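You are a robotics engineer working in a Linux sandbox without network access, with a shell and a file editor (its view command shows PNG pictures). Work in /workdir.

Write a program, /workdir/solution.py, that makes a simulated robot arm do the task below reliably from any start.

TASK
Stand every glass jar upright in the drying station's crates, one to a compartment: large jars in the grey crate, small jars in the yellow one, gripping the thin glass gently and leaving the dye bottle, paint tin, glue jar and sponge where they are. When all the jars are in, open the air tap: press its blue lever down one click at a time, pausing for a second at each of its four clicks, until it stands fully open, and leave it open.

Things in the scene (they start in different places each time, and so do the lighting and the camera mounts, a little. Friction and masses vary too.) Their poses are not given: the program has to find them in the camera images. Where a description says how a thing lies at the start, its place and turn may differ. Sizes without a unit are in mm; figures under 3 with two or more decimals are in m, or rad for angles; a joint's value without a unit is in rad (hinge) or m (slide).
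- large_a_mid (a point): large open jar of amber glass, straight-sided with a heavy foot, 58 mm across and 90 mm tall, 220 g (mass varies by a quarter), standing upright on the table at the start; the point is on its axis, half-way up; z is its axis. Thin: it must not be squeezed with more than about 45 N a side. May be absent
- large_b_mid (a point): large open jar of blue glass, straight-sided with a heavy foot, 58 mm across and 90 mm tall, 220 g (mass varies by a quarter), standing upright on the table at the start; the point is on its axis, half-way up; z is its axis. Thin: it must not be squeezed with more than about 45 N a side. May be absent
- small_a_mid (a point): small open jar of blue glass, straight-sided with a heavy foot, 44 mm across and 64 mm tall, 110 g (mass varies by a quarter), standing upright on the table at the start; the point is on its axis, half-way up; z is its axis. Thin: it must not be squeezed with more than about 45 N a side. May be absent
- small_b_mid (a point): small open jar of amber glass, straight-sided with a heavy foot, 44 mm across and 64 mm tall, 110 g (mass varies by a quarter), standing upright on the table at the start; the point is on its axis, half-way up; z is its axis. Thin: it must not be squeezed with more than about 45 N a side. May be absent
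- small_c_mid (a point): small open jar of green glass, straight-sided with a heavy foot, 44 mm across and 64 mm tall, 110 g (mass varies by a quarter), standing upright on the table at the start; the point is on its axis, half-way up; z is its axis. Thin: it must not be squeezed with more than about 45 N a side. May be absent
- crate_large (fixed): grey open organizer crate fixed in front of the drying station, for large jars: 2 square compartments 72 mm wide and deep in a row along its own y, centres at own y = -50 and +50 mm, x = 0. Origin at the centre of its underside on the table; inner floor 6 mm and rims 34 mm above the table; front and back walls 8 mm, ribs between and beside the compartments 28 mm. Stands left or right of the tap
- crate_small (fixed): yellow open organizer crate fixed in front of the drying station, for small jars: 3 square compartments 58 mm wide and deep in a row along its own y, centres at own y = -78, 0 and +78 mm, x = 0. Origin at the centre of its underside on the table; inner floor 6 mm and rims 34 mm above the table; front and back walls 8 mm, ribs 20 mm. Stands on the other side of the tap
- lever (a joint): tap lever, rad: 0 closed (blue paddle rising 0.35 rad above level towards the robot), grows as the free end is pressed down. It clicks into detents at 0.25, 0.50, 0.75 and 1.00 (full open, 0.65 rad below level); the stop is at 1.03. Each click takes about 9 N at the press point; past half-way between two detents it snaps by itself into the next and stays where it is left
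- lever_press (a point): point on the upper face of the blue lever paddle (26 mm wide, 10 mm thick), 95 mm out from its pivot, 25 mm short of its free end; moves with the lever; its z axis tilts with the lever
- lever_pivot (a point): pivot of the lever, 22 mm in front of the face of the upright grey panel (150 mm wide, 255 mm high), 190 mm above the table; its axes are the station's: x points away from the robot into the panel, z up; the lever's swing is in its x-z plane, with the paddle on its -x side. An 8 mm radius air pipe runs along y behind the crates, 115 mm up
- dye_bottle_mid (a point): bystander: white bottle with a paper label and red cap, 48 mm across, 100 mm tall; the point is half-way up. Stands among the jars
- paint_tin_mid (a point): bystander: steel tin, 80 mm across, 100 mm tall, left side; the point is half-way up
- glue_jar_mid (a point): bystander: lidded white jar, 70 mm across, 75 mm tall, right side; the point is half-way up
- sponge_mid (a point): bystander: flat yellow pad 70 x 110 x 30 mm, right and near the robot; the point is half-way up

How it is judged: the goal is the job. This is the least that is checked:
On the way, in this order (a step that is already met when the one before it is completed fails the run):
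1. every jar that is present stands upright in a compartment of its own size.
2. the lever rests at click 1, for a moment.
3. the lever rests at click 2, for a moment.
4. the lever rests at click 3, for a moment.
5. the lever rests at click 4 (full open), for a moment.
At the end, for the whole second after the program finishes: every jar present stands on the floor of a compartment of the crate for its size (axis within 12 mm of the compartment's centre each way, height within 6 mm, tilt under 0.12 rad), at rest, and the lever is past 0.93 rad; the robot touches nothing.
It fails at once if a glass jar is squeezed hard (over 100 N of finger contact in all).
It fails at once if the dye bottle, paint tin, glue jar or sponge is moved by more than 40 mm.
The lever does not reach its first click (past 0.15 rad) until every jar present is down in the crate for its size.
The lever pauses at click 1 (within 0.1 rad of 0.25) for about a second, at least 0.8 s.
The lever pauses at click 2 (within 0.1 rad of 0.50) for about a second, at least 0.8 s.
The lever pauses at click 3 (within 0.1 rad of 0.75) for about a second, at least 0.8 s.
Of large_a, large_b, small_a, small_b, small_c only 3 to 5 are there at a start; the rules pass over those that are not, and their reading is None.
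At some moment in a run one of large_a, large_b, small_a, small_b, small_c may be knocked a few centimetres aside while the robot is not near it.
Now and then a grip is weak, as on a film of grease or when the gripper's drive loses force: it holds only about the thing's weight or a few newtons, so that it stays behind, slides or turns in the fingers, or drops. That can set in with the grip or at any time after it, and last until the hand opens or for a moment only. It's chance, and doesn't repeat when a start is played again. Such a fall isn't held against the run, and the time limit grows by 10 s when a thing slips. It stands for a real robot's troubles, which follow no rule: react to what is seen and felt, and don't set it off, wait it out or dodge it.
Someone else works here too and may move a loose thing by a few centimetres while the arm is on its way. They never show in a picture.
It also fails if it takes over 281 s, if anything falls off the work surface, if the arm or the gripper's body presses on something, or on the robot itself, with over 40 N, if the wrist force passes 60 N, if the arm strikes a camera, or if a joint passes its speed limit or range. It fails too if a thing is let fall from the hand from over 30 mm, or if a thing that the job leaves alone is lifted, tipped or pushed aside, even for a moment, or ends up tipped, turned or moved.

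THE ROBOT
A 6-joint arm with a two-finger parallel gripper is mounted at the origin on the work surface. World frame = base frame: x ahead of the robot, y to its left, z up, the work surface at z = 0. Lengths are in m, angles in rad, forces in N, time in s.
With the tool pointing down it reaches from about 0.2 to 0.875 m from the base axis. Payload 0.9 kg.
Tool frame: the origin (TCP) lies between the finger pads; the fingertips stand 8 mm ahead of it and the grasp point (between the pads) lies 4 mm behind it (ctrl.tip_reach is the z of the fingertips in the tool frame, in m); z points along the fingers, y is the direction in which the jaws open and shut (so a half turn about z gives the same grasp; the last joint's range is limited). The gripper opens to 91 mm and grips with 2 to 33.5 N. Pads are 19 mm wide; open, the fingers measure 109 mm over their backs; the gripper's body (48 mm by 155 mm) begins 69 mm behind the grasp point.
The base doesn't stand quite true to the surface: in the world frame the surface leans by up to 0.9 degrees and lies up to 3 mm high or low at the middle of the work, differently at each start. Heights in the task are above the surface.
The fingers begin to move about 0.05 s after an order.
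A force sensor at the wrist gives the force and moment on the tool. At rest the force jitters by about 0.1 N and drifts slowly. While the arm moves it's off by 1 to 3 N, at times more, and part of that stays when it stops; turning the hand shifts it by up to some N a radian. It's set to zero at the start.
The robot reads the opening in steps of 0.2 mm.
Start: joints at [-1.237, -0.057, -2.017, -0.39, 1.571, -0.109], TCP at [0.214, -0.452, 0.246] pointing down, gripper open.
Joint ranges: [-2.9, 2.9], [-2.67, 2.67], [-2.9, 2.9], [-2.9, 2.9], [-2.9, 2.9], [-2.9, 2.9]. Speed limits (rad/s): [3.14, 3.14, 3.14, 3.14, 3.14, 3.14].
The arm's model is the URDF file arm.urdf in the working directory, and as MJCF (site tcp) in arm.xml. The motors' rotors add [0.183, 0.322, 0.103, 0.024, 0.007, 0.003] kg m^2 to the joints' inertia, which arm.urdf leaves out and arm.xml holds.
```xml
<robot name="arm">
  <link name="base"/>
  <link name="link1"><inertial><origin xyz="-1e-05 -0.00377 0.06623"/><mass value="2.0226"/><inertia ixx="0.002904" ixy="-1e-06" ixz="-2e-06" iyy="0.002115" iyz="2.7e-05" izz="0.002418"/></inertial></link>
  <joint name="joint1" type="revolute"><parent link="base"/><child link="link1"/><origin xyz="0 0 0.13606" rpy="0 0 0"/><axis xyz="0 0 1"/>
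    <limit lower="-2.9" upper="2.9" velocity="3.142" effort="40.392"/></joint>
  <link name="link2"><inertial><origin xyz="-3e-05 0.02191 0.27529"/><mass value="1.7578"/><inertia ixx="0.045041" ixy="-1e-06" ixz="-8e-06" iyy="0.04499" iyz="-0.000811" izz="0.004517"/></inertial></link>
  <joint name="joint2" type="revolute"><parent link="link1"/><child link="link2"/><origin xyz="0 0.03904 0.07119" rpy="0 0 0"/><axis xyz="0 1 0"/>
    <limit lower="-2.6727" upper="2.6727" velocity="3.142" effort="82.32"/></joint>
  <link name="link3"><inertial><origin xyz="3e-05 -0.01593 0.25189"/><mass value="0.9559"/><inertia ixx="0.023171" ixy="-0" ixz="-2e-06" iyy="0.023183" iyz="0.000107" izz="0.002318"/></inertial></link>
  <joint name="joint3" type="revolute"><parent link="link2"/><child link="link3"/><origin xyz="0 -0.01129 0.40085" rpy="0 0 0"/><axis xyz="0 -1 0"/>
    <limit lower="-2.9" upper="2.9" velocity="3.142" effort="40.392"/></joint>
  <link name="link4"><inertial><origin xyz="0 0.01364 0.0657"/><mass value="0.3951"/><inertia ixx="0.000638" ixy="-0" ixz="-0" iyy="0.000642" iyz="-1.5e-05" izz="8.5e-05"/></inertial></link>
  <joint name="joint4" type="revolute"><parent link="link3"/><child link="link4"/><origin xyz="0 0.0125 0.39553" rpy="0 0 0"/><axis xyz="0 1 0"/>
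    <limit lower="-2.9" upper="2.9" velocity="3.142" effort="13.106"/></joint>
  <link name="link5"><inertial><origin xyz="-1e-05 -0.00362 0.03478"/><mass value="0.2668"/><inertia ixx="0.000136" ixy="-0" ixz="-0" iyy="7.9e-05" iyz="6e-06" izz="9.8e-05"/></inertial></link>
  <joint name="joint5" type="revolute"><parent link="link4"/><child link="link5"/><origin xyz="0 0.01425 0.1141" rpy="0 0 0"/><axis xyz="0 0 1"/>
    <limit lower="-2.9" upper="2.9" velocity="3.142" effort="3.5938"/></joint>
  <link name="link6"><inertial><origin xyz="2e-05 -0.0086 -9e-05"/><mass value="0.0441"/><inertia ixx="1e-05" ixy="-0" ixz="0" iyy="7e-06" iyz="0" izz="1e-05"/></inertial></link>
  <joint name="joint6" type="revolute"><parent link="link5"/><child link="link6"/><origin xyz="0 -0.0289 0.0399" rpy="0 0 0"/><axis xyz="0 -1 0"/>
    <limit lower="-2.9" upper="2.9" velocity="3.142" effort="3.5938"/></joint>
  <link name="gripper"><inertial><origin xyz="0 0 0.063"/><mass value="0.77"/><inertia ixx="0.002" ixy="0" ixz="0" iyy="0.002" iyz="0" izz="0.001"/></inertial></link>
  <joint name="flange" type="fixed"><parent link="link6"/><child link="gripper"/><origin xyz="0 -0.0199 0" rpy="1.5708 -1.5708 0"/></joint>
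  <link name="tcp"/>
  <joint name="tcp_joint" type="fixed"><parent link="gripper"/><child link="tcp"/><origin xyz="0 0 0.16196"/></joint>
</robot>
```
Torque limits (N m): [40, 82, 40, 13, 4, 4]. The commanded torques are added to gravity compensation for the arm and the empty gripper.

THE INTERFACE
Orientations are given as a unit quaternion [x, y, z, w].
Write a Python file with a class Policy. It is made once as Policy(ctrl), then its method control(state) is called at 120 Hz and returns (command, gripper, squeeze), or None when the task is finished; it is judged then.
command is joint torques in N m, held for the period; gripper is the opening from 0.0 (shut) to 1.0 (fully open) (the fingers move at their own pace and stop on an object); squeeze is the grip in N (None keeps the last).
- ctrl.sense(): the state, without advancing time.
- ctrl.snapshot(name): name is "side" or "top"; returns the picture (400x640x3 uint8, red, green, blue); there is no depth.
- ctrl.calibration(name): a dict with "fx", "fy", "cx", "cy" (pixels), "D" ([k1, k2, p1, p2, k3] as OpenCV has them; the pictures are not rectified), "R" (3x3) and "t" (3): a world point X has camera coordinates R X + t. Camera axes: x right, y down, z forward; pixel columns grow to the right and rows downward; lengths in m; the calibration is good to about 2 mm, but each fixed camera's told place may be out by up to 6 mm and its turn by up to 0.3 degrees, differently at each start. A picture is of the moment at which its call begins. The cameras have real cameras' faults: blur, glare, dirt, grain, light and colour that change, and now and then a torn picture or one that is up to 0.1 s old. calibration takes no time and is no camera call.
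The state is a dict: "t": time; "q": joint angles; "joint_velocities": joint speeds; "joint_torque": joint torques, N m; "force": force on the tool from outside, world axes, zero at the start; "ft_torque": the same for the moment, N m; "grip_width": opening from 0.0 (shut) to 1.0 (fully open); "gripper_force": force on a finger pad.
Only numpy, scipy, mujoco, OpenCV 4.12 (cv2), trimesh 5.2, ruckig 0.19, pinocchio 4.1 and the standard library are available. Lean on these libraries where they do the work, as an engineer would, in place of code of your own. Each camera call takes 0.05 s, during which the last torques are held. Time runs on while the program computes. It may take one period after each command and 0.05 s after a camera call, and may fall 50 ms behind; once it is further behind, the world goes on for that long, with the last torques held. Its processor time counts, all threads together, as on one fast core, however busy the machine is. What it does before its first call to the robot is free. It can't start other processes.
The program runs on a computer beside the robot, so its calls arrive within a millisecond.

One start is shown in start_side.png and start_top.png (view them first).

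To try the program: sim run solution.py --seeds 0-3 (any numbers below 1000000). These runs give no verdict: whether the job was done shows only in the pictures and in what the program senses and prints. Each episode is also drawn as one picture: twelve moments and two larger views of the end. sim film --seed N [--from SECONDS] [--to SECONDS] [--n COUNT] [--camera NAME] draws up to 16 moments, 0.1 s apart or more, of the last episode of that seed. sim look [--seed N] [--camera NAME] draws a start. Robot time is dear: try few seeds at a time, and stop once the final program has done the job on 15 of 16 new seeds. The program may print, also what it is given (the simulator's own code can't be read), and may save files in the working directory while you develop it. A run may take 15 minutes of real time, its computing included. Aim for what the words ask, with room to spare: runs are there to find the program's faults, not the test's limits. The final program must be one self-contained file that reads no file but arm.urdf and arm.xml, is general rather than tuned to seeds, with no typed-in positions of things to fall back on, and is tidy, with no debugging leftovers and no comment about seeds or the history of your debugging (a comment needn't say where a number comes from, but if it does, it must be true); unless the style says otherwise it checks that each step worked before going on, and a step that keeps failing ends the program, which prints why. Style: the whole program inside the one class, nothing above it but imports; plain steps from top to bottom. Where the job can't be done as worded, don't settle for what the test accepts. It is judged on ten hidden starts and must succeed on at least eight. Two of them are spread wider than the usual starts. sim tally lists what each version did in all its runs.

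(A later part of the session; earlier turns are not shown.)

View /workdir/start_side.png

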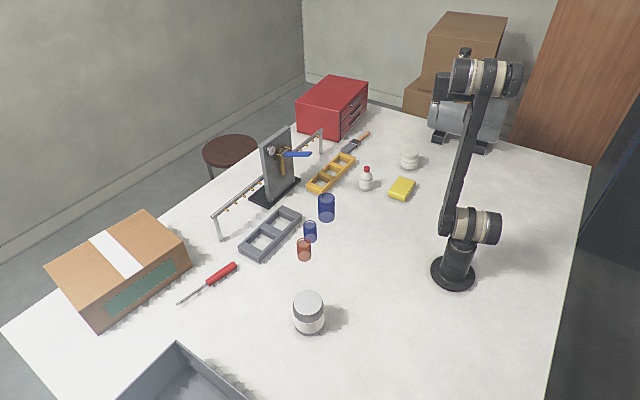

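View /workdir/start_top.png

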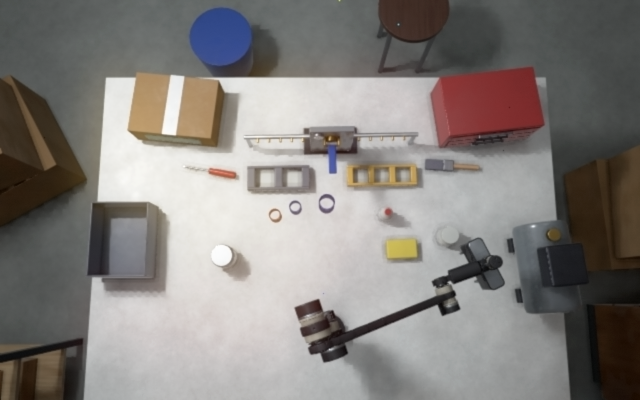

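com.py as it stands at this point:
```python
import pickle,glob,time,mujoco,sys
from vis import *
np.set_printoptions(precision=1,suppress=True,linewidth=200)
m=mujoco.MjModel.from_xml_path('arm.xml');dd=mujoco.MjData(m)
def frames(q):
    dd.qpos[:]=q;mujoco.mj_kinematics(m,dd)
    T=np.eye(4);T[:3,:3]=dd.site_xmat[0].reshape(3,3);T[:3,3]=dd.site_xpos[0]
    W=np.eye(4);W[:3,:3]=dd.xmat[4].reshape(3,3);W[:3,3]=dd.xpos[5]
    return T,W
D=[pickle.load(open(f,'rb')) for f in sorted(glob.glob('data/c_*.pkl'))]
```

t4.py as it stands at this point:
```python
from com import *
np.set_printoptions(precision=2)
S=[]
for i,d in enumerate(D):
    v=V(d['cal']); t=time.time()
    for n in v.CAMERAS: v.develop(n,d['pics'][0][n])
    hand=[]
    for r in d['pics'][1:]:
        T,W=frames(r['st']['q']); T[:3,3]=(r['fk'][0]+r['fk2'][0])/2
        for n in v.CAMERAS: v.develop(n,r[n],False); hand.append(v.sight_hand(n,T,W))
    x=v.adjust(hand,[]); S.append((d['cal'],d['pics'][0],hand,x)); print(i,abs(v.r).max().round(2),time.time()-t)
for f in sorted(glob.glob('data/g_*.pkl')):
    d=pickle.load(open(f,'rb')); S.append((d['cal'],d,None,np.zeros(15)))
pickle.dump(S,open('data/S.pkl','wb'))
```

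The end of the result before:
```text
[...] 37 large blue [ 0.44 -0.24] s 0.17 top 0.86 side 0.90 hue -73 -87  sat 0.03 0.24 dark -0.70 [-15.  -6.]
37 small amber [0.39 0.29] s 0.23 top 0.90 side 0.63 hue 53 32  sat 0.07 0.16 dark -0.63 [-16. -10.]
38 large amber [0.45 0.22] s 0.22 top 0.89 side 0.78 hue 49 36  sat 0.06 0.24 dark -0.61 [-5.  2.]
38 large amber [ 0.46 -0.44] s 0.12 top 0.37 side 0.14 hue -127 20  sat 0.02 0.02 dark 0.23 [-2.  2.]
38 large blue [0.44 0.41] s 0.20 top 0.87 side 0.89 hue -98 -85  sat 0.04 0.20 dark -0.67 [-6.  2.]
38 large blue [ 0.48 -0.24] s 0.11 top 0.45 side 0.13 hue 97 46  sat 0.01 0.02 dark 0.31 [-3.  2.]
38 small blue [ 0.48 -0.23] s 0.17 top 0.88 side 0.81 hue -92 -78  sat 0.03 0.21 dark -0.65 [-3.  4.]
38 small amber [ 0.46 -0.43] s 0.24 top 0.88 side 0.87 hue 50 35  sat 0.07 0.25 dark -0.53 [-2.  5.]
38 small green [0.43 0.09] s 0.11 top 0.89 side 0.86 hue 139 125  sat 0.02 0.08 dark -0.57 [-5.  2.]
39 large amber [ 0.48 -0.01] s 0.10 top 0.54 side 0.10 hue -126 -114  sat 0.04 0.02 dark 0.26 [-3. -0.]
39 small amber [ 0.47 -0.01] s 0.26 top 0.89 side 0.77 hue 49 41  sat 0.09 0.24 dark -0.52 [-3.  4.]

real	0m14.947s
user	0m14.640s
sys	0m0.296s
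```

```bash
cd /workdir; python - <<'E'
s=open('vis.py').read()
a=s.index("def sheet")
s=s[:a]+'''    def grid(self,n,step): return np.mgrid[-n:n+1,-n:n+1].reshape(2,-1).T*step
    def crate_points(self,size,pose):
        h,rib,ys=self.CRATES[size]
        return self.prism(self.frame(*pose[:2],0,pose[2]),h+.008,ys[-1]+h+rib,0,[0,self.RIM])
    def crate_guess(self,size,e,yaws,allowed=1):
        h,rib,ys=self.CRATES[size]; hx,hy=h+.008,ys[-1]+h+rib
        e=self.plan_view('top',e,self.RIM); e=e-cv2.GaussianBlur(e,(0,0),5)
        gx,gy=self.kernel_grid(.16); best=(-1,); norm=np.sqrt(cv2.boxFilter(e*e,-1,(100,40),normalize=False)+1)
        for yaw in yaws:
            x,y=gx*np.cos(yaw)+gy*np.sin(yaw),gy*np.cos(yaw)-gx*np.sin(yaw)
            k=((abs(x)<hx)&(abs(y)<hy)&~((abs(x)<h)&(abs(y[...,None]-ys).min(2)<h))).astype(np.float32); k-=cv2.GaussianBlur(k,(0,0),5)
            s=cv2.filter2D(e,-1,k)/norm/np.linalg.norm(k)*allowed
            if s.max()>best[0]: best=(s.max(),np.r_[self.peak(s),yaw])
        return best[1]
    def fit_crate2(self,cams,size,starts,show=None,n=25):
        L=lambda x,m:self.crate_layers(size,self.frame(*x[:2],0,x[2]),m,x[3:])
        return self.fit(cams,L,starts,self.crate_points(size,np.atleast_2d(starts).mean(0)),step=[.003,.003,.02,.008,.008],show=show,n=n,pad=7)
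    def ring_candidates(self,size,ignore):
        r,h=self.SIZES[size]; rho=np.hypot(*self.kernel_grid(r+.02))
        g=self.image['top'].mean(2); g=cv2.morphologyEx(g,cv2.MORPH_BLACKHAT,np.ones((9,9)))
        e=self.plan_view('top',self.blank('top',g,ignore),h/2)
        inside=rho<r+.015; k=np.exp(-((rho-r+.002)/.005)**2); k=(k-k[inside].mean())*inside
        m=inside/inside.sum(); var=cv2.filter2D(e*e,-1,m)-cv2.filter2D(e,-1,m)**2
        s=cv2.filter2D(e,-1,k)/np.sqrt((var+.02**2)*inside.sum()*(k*k).sum())
        out=[]
        while s.max()>.3 and len(out)<10:
            out.append((self.peak(s),s.max())); cv2.circle(s,np.array(np.unravel_index(s.argmax(),s.shape))[::-1],9,0,-1)
        return out
'''+s[a:]
open('vis.py','w').write(s)
E
cat > t6.py <<'E'
from com import *
np.set_printoptions(precision=1)
S=pickle.load(open('data/S.pkl','rb')); show=[]; ims=[]
for i,(cal,pic,hand,x) in enumerate(S):
    v=V(cal); v.set_calibration(x); t=time.time()
    for n in v.CAMERAS: v.develop(n,pic[n])
    im=v.image['top']; X,Y=np.mgrid[:230,:440]*v.CELL+np.array(v.AREA[:2])[:,None,None]
    a=v.crate_guess('small',v.likeness(im,'yellow'),np.arange(-.36,.37,.06))
    A,qa=v.fit_crate2(['top'],'small',[np.r_[a,s] for s in v.grid(2,.012)])
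    Rm=v.frame(0,0,0,A[2])[:2,:2]; fx,fy=np.einsum('ij,ikl->jkl',Rm,np.array([X-A[0],Y-A[1]]))
    e=v.plan_view('top',(im[...,2]-im[...,:2].mean(2)).clip(0),.215); gx,gy=v.kernel_grid(.07); gx,gy=np.einsum('ij,ikl->jkl',Rm,np.array([gx,gy]))
    k=((abs(gx)<.05)&(abs(gy)<.013)).astype(np.float32); k-=cv2.GaussianBlur(k,(0,0),5)
    l=v.peak(cv2.filter2D(e,-1,k)*(abs(fx)<.12)*(abs(fy)<.3))+Rm@[.063,0]
    LL=lambda x,m:[m(v.paddle([*x[:2],A[2]],0,start=x[2] if len(x)>2 else .012)),m(v.paddle([*x[:2],A[2]],0,[.005],x[2] if len(x)>2 else .012))]
    ext=v.paddle([*l,A[2]],0,start=.05)
    L,ql=v.fit(['top'],LL,l+v.grid(2,.005),ext,pad=5)
    L2,ql2=v.fit(['side'],LL,L+v.grid(3,.005),v.paddle([*L,A[2]],0,start=.05),pad=5)
    mir=(L-A[:2])@Rm[:,1]*2
    b=v.crate_guess('large',(1-im.max(2)).clip(-.1,.6),[A[2]],(abs(fx)<.06)*(abs(fy-mir)<.07))
    marks=[]
    def mark(z,p,p2): marks.append((np.r_[p[:2],z],{'top':v.project('top',np.r_[p[:2],z]),'side':v.project('side',np.r_[p2[:2],z])}))
    A2,qa2=v.fit_crate2(['side'],'small',[A+np.r_[g,0,0,0] for g in v.grid(3,.005)]); mark(.02,A,A2)
    mark(.22,L-Rm@[.09,0],L2-Rm@[.09,0])
    ign=[v.crate_points('small',A),v.crate_points('large',b),v.paddle([*L,A[2]],0)]
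    js=[];bad=0
    for size in v.SIZES:
        for xy,s in v.ring_candidates(size,ign):
            J=lambda x,m:v.jar_layers(size,v.frame(*x),m)
            p,q=v.fit(['top'],J,xy,v.jar_points(size,xy),ign,pad=4)
            if q['top'][0]<.6: bad=max(bad,q['top'][0]); continue
            p2,q2=v.fit(['side'],J,p+v.grid(3,.006),v.jar_points(size,p),pad=5)
            js.append((size,p,s,q['top'][0],q2['side'][0]))
            if q2['side'][0]>.6: mark(.035,p,p2)
    x=v.adjust(hand or [],marks); rr=abs(v.r).max()
    A,qa=v.fit_crate2(v.CAMERAS,'small',A)
    b=v.crate_guess('large',(1-im.max(2)).clip(-.1,.6),[A[2]],(abs(fx)<.06)*(abs(fy-mir)<.07))
    B,qb=v.fit_crate2(v.CAMERAS,'large',[np.r_[b[:2]+g,A[2:]] for g in v.grid(3,.003)],show=show)
    d=[(v.fit_crate2([c],sz,P)[0]-P)[:2]*1000 for sz,P in(('small',A),('large',B)) for c in v.CAMERAS]
    print(i,'plane',x[12:]*1000,'res %.2f'%rr,'lev %.2f %.2f'%(ql['top'][0],ql2['side'][0]),v.r[-4*len(marks):][4:8],'q %.2f %.2f'%(qb['top'][0],qb['side'][0]),'dyaw %.3f'%(B[2]-A[2]),(B[:2]-b[:2])*1000,*d,'%.1fs'%(time.time()-t))
    print('     bad %.2f'%bad,*['%s %.2f/%.2f/%.2f'%(j[0][0],*j[2:]) for j in js])
    S[i]=(cal,pic,hand,x,A,B,L,js)
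pickle.dump(S,open('data/S2.pkl','wb'))
sheet(show[:40],'z.png',14,2)
E
export OMP_NUM_THREADS=1 OPENBLAS_NUM_THREADS=1; python t6.py
```

```text
0 plane [ 0.3 -1.4 -0.4] res 0.63 lev 0.64 0.39 [-0.1 -0.2  0.6  0.1] q 0.73 0.58 dyaw 0.002 [-5.6  3. ] [-0.3 -0.1] [0.6 0.3] [-0.9 -0. ] [ 0.7 -0.1] 1.2s
     bad 0.43 l 0.89/0.87/0.90 s 0.91/0.89/0.81 s 0.85/0.87/0.80
1 plane [11.4 -5.6  1.5] res 1.70 lev 0.47 0.30 [ 0.  -0.1  1.7  0.1] q 0.56 0.57 dyaw -0.005 [ 4.6 19.6] [-0.4  0. ] [-0.1 -0.1] [-0.5 -0.3] [0.2 0.1] 1.8s
     bad 0.48 l 0.85/0.83/0.88 l 0.80/0.86/0.90 s 0.90/0.87/0.87 s 0.87/0.85/0.87 s 0.85/0.88/0.70
2 plane [ 9.2 -4.   1.8] res 0.67 lev 0.44 0.43 [ 0.1 -0.1  0.   0.3] q 0.21 0.11 dyaw 0.002 [-7.5 -4.6] [-0.5 -0.6] [0.3 0.3] [-0.1  0.5] [ 4.2 -3.1] 1.5s
     bad 0.42 l 0.78/0.82/0.83 l 0.68/0.85/0.92 s 0.91/0.87/0.87 s 0.88/0.90/0.85 s 0.83/0.86/0.64
3 plane [-0.8  5.4  1.4] res 0.23 lev 0.31 0.40 [ 0.1  0.1 -0.1  0. ] q 0.20 0.23 dyaw 0.002 [ 3.5 11.4] [ 0.4 -1.3] [-0.2  0.5] [ -2.2 -11.2] [3.  0.8] 1.2s
     bad 0.41 l 0.79/0.87/0.48 l 0.64/0.89/0.76 s 0.91/0.92/0.86 s 0.87/0.92/0.80 s 0.84/0.89/0.52
4 plane [-11.8   3.9   1.4] res 0.23 lev 0.45 0.34 [-0.1 -0.1  0.1 -0.1] q 0.56 0.60 dyaw -0.001 [ 5.4 19.1] [0. 0.] [-0.  -0.1] [-0.1  0.1] [-0.  -0.8] 1.1s
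     bad 0.37 l 0.83/0.83/0.94 l 0.78/0.90/0.72 s 0.90/0.86/0.86 s 0.89/0.90/0.87 s 0.82/0.85/0.84
5 plane [-4.3 -3.3  0.9] res 0.27 lev 0.53 0.42 [ 0.1  0.  -0.1  0.1] q 0.49 0.25 dyaw 0.002 [4.9 5.2] [0.1 0.2] [-0.6 -0.2] [-0.3 -1.4] [0.6 2.7] 1.9s
     bad 0.33 l 0.82/0.82/0.74 l 0.69/0.84/0.85 s 0.81/0.86/0.57
6 plane [ 4.8 -1.7  3. ] res 0.47 lev 0.39 0.32 [ 0.1  0.1 -0.2 -0. ] q 0.28 0.10 dyaw -0.008 [-2.6 -0.9] [-0.5 -0.3] [0.2 0.1] [-0.6 -0.8] [5.5 8.9] 1.4s
     bad 0.49 l 0.87/0.85/0.93 l 0.86/0.85/0.91 s 0.90/0.87/0.89 s 0.90/0.88/0.87 s 0.84/0.88/0.90
7 plane [ 4.5 -7.3  1.7] res 0.38 lev 0.50 0.56 [ 0.  -0.3  0.2  0.4] q 0.49 0.59 dyaw 0.002 [-5.3 -2.6] [-0.  -0.1] [0.2 0.1] [-0.7  0.3] [ 1.5 -0.5] 1.1s
     bad 0.49 l 0.88/0.83/0.89 s 0.84/0.87/0.87 s 0.83/0.85/0.66 s 0.83/0.87/0.72
8 plane [-0.1  3.3 -0.7] res 0.34 lev 0.33 0.36 [ 0.   0.1 -0.1 -0.1] q 0.69 0.57 dyaw 0.001 [ 3.8 -0.5] [ 0.7 -0.4] [-0.5  0.3] [-0.6  1.8] [ 0.5 -0.6] 1.0s
     bad 0.48 l 0.85/0.85/0.60 l 0.78/0.85/0.68 s 0.87/0.87/0.86 s 0.86/0.89/0.68
9 plane [ 2.6 -4.1  0.9] res 0.50 lev 0.52 0.22 [-0.1 -0.2  0.2  0.1] q 0.78 0.63 dyaw 0.001 [ 6.1 21.1] [0.  0.1] [-0.1 -0.5] [-0.5 -0. ] [ 1.  -0.6] 1.2s
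     bad 0.42 l 0.86/0.87/0.91 l 0.86/0.86/0.92 s 0.90/0.90/0.87 s 0.84/0.90/0.88 s 0.83/0.89/0.55
10 plane [-2.5  0.9 -0.3] res 0.97 lev 0.50 0.48 [-0.  -0.2  1.   0.2] q 0.71 0.62 dyaw 0.003 [ 3.8 -1.1] [ 0.1 -0.4] [-0.8  0.7] [ 0.1 -0.1] [-0.1  0.7] 1.1s
     bad 0.46 l 0.85/0.90/0.90 l 0.83/0.89/0.71 s 0.88/0.90/0.79 s 0.87/0.88/0.87 s 0.84/0.90/0.86
11 plane [-0.5  2.1  0.1] res 1.89 lev 0.57 0.59 [ 0.1  0.2 -0.4 -1.9] q 0.50 0.61 dyaw 0.003 [ 1.9 -2. ] [-0.  -0.1] [0.  0.2] [-1.3  1.7] [ 0.6 -1. ] 1.1s
     bad 0.34 s 0.87/0.90/0.86 s 0.87/0.91/0.84 s 0.85/0.88/0.53
12 plane [-2.4  2.6  1.7] res 0.40 lev 0.33 0.37 [-0.1 -0.2  0.2  0. ] q 0.28 0.12 dyaw -0.001 [-1.6 -1.5] [ 0.  -0.7] [-0.2  0.5] [-0.1  0.4] [ 7.4 -2.5] 1.2s
     bad 0.42 l 0.84/0.87/0.72 l 0.80/0.90/0.91 s 0.87/0.90/0.79 s 0.85/0.90/0.75
13 plane [10.7 -0.3  0.3] res 1.72 lev 0.37 0.27 [ 0.  -1.7  0.1  0.1] q 0.76 0.67 dyaw 0.000 [ 2.3 -2.3] [-0.3  0.1] [ 0.  -0.1] [-0.5 -0. ] [ 0.7 -0.3] 1.9s
     bad 0.39 l 0.85/0.85/0.77 l 0.42/0.65/0.10 s 0.86/0.87/0.67 s 0.80/0.89/0.85 s 0.59/0.89/0.68
14 plane [-6.3 -5.8  0.9] res 0.15 lev 0.50 0.43 [ 0.2  0.1 -0.1  0.1] q 0.20 0.23 dyaw 0.011 [13.   8.5] [-0.1 -0. ] [0.  0.1] [  8.5 -17.1] [1.1 1. ] 1.2s
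     bad 0.37 l 0.83/0.82/0.87 l 0.77/0.77/0.61 s 0.90/0.88/0.86 s 0.83/0.86/0.79 s 0.81/0.85/0.55
15 plane [-10.1   1.7   0.1] res 0.46 lev 0.40 0.34 [-0.1 -0.   0.1 -0.1] q 0.81 0.74 dyaw -0.000 [ 3.5 20.4] [-0.  0.] [ 0.2 -0. ] [-0.2  0.1] [ 0.7 -0.4] 1.0s
     bad 0.45 l 0.85/0.84/0.88 l 0.69/0.84/0.85 s 0.85/0.85/0.81 s 0.85/0.85/0.86 s 0.84/0.83/0.78
16 plane [ 6.7  4.8 -0.4] res 0.25 lev 0.46 0.29 [-0.1 -0.1  0.2  0. ] q 0.59 0.64 dyaw 0.000 [ 1.6 20.6] [ 0.  -0.1] [-0.1  0.1] [ 0.2 -0.1] [-0.5 -0.1] 1.3s
     bad 0.32 l 0.81/0.88/0.52 l 0.76/0.87/0.76 s 0.86/0.90/0.43 s 0.86/0.90/0.87 s 0.82/0.86/0.51
17 plane [ 9.8 -1.4 -0. ] res 1.14 lev 0.35 0.26 [ 0.  -0.2  1.1  0.8] q 0.76 0.68 dyaw -0.000 [ 2.7 -2.5] [-0.2  0. ] [-0.   0.2] [-0.4 -0.2] [ 0.3 -0.5] 1.8s
     bad 0.38 l 0.86/0.83/0.75 l 0.42/0.65/0.08 s 0.86/0.86/0.67 s 0.80/0.89/0.84 s 0.58/0.89/0.64
18 plane [-0.5 -3.5 -0.4] res 0.15 lev 0.30 0.38 [-0.1 -0.1  0.1 -0.1] q 0.68 0.47 dyaw -0.002 [ 6.1 18.3] [-0.7  0.4] [ 0.3 -0.3] [-0.4 -0.3] [ 1.3 -0.4] 0.9s
     bad 0.41 l 0.84/0.84/0.80 l 0.79/0.82/0.66 s 0.88/0.85/0.67 s 0.85/0.86/0.84
19 plane [-0.4  3.  -0.2] res 2.53 lev 0.53 0.45 [ 0.1  0.2 -0.2 -2.5] q 0.46 0.61 dyaw 0.011 [-1.3 -0.4] [-0.2 -1.6] [-0.1  1.8] [-1.8 -0.8] [0.9 0.9] 1.3s
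     bad 0.52 l 0.81/0.90/0.77 s 0.89/0.91/0.82 s 0.85/0.90/0.76
20 plane [4.2 5.7 0. ] res 1.54 lev 0.55 0.43 [-0.1 -0.   1.5 -0.1] q 0.65 0.61 dyaw -0.003 [-2.8 16.9] [ 0.  -0.5] [0.3 0.5] [ 0.2 -0.2] [-0.3  0.1] 1.0s
     bad 0.43 l 0.76/0.89/0.81 l 0.62/0.88/0.91 s 0.85/0.89/0.87 s 0.84/0.92/0.82 s 0.79/0.91/0.87
21 plane [ 7.6  2.  -0.6] res 1.26 lev 0.53 0.29 [-0.1 -0.1  0.1 -1.3] q 0.45 0.36 dyaw 0.009 [ 3.3 -1.8] [-0.1 -0. ] [0.3 0.1] [-0.8  4.1] [ 2.  -2.5] 1.3s
     bad 0.50 l 0.70/0.83/0.88 s 0.88/0.90/0.86 s 0.88/0.91/0.84
22 plane [ 5.  -2.   0.5] res 0.17 lev 0.71 0.49 [ 0.  -0.1  0.1  0.2] q 0.52 0.49 dyaw -0.003 [-3.9  2.3] [-0.1 -0.2] [-0.5  0.6] [-2.5 -0. ] [0.5 0.3] 1.1s
     bad 0.46 l 0.87/0.89/0.70 l 0.78/0.89/0.86 s 0.81/0.90/0.66
23 plane [ 5.  -0.8 -0.2] res 0.31 lev 0.39 0.37 [-0.1 -0.2  0.3 -0. ] q 0.50 0.53 dyaw -0.006 [2.8 1.5] [-0.2  0.1] [ 0.2 -0.1] [ 0.1 -0.1] [-0.3  0.6] 1.0s
     bad 0.40 s 0.91/0.87/0.83 s 0.89/0.86/0.75 s 0.88/0.80/0.67
24 plane [-0.6  5.7 -0.1] res 1.84 lev 0.59 0.47 [-0.1 -0.1  0.2 -1.8] q 0.64 0.49 dyaw 0.000 [ -7.2 -16.8] [ 0.  -0.4] [0.  0.5] [-1.3 -0.7] [0.4 0.4] 1.0s
     bad 0.43 l 0.81/0.87/0.86 l 0.81/0.88/0.65 s 0.88/0.89/0.81 s 0.84/0.89/0.89 s 0.84/0.88/0.85
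25 plane [-1.   8.  -1.4] res 2.10 lev 0.43 0.26 [-0.1  0.   2.1 -0.2] q 0.32 0.36 dyaw 0.004 [ 7.9 -3.1] [-0.1 -0.1] [0.  0.3] [-1.1 10.6] [ 1.4 -1.6] 1.3s
     bad 0.51 l 0.82/0.79/0.83 s 0.82/0.77/0.68 s 0.81/0.84/0.66
26 plane [-4.3  2.2  0.5] res 0.25 lev 0.44 0.31 [-0.  -0.2  0.1  0.1] q 0.45 0.26 dyaw -0.009 [ 6.8 -8.5] [ 0.6 -0.9] [-0.4  0.4] [-1.7  5.5] [ -0.2 -14.7] 1.6s
     bad 0.30 l 0.81/0.83/0.49 s 0.90/0.84/0.68 s 0.87/0.88/0.69
27 plane [-0.4  0.9  0.1] res 0.13 lev 0.43 0.48 [ 0.   0.1 -0.1 -0. ] q 0.64 0.60 dyaw 0.007 [ 3.4 -3.2] [-0.1 -0.2] [0.3 0.2] [-0.4  0.3] [ 1.  -0.4] 1.0s
     bad 0.32 l 0.76/0.85/0.89 l 0.76/0.70/0.56 s 0.88/0.83/0.82 s 0.81/0.70/0.66
28 plane [ 5.5  4.2 -0.4] res 1.98 lev 0.51 0.34 [-0.  -0.1  2.   0. ] q 0.62 0.68 dyaw 0.007 [-5.7 18. ] [-0.  -0.3] [-0.3  0.6] [-0.3  0. ] [0.5 0. ] 1.1s
     bad 0.51 l 0.84/0.85/0.92 l 0.72/0.89/0.91 s 0.89/0.90/0.86 s 0.87/0.90/0.86
29 plane [ 3.1  6.2 -0.1] res 1.98 lev 0.55 0.21 [-0.  -0.1  2.   0.1] q 0.75 0.57 dyaw -0.000 [ 4.9 18.5] [ 0.2 -0.5] [-0.4  0.6] [ 0.  -0.6] [0.1 1.6] 1.1s
     bad 0.36 l 0.81/0.90/0.60 l 0.66/0.88/0.67 s 0.90/0.92/0.68 s 0.88/0.88/0.64
30 plane [12.4 -4.1  0.1] res 1.29 lev 0.28 0.19 [-0.  -0.1  1.3  0.2] q 0.63 0.50 dyaw 0.002 [ 5.3 -2.6] [ 0.2 -0.1] [-0.5  0.4] [0.4 0.8] [-0.5 -0.7] 0.9s
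     bad 0.30 l 0.83/0.85/0.76 l 0.70/0.88/0.83 s 0.89/0.90/0.65 s 0.89/0.87/0.52 s 0.85/0.90/0.85
31 plane [-0.7 -2.9  0.3] res 0.15 lev 0.42 0.57 [ 0.1  0.1 -0.1  0. ] q 0.24 0.17 dyaw -0.003 [ 2.4 15.6] [-0.5 -0.2] [0.4 0.5] [ -0.3 -12.8] [4.2 1.2] 1.2s
     bad 0.49 l 0.85/0.85/0.70 l 0.85/0.84/0.85 s 0.91/0.88/0.85 s 0.88/0.89/0.71 s 0.81/0.88/0.79
32 plane [-5.  -0.9  0.9] res 1.25 lev 0.52 0.45 [ 0.  -0.2  1.2  0.5] q 0.73 0.57 dyaw -0.000 [  3.2 -18.4] [ 0.3 -1. ] [-0.4  0.5] [-0.2 -0.6] [0.1 1. ] 1.0s
     bad 0.43 l 0.84/0.86/0.86 l 0.76/0.89/0.72 s 0.88/0.90/0.81 s 0.85/0.86/0.68
33 plane [ 9.1 -5.   1.1] res 1.48 lev 0.51 0.49 [ 0.  -0.1  1.5  0.2] q 0.35 0.31 dyaw -0.004 [ 3.5 -3.7] [ 0.  -0.1] [-0.2  0.3] [0.7 5. ] [ 0.3 -1.7] 1.1s
     bad 0.43 l 0.79/0.84/0.79 l 0.70/0.88/0.91 s 0.91/0.89/0.87 s 0.88/0.89/0.86
34 plane [-5.1 -4.7  0.3] res 1.09 lev 0.54 0.52 [-0.  -1.1  0.1  0.1] q 0.75 0.55 dyaw 0.005 [ -5.6 -12.9] [0. 0.] [-0.1 -0.2] [-0.3 -0. ] [0.8 0.2] 0.9s
     bad 0.43 l 0.78/0.82/0.65 s 0.90/0.89/0.62 s 0.84/0.85/0.52
35 plane [ 8.1 -3.5  0.9] res 1.11 lev 0.51 0.33 [ 0.  -0.2  1.1  0.5] q 0.70 0.58 dyaw 0.000 [  3.6 -18. ] [ 0.1 -0.2] [-0.3  0.3] [-0.5  1.3] [ 0.8 -0.6] 1.1s
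     bad 0.37 l 0.85/0.84/0.80 l 0.81/0.85/0.85 s 0.91/0.88/0.75 s 0.90/0.88/0.87 s 0.84/0.88/0.81
36 plane [ 6.3 -5.5 -0. ] res 0.23 lev 0.46 0.45 [-0.  -0.1  0.1  0. ] q 0.65 0.47 dyaw 0.001 [-4.1  0.5] [-0.6  0.1] [ 1.6 -0.7] [-1.4  0.7] [ 1.7 -0.5] 1.3s
     bad 0.44 l 0.81/0.81/0.70 l 0.74/0.81/0.77 s 0.88/0.84/0.86 s 0.87/0.78/0.84 s 0.86/0.86/0.83
37 plane [ 1.   8.7 -0.7] res 2.39 lev 0.23 0.20 [-0.1  0.   2.4 -0.6] q 0.72 0.51 dyaw 0.001 [ 9.7 12.3] [-0.  -0.1] [-0.   0.2] [ 0.2 -0. ] [-0.3 -0. ] 1.0s
     bad 0.46 l 0.85/0.91/0.83 l 0.79/0.87/0.90 s 0.89/0.90/0.63 s 0.81/0.90/0.75
38 plane [-0.6  6.4 -0.7] res 0.36 lev 0.32 0.31 [-0.3 -0.1  0.4 -0.2] q 0.29 0.07 dyaw -0.002 [-2.7 -3.4] [ 0.1 -0. ] [-0.3  0. ] [0.6 0. ] [ 3.1 14.5] 1.2s
     bad 0.37 l 0.83/0.89/0.78 l 0.73/0.87/0.89 s 0.90/0.89/0.86 s 0.85/0.88/0.81 s 0.79/0.88/0.87
39 plane [-6.8  6.8 -0.6] res 0.36 lev 0.42 0.26 [-0.3 -0.1  0.4 -0.1] q 0.56 0.55 dyaw 0.006 [ 16.2 -11.7] [ 0.6 -0.1] [-0.3  0.1] [-1.  -0.1] [0.7 0.4] 0.9s
     bad 0.31 l 0.61/0.85/0.82 s 0.89/0.89/0.77 s 0.85/0.88/0.69
```

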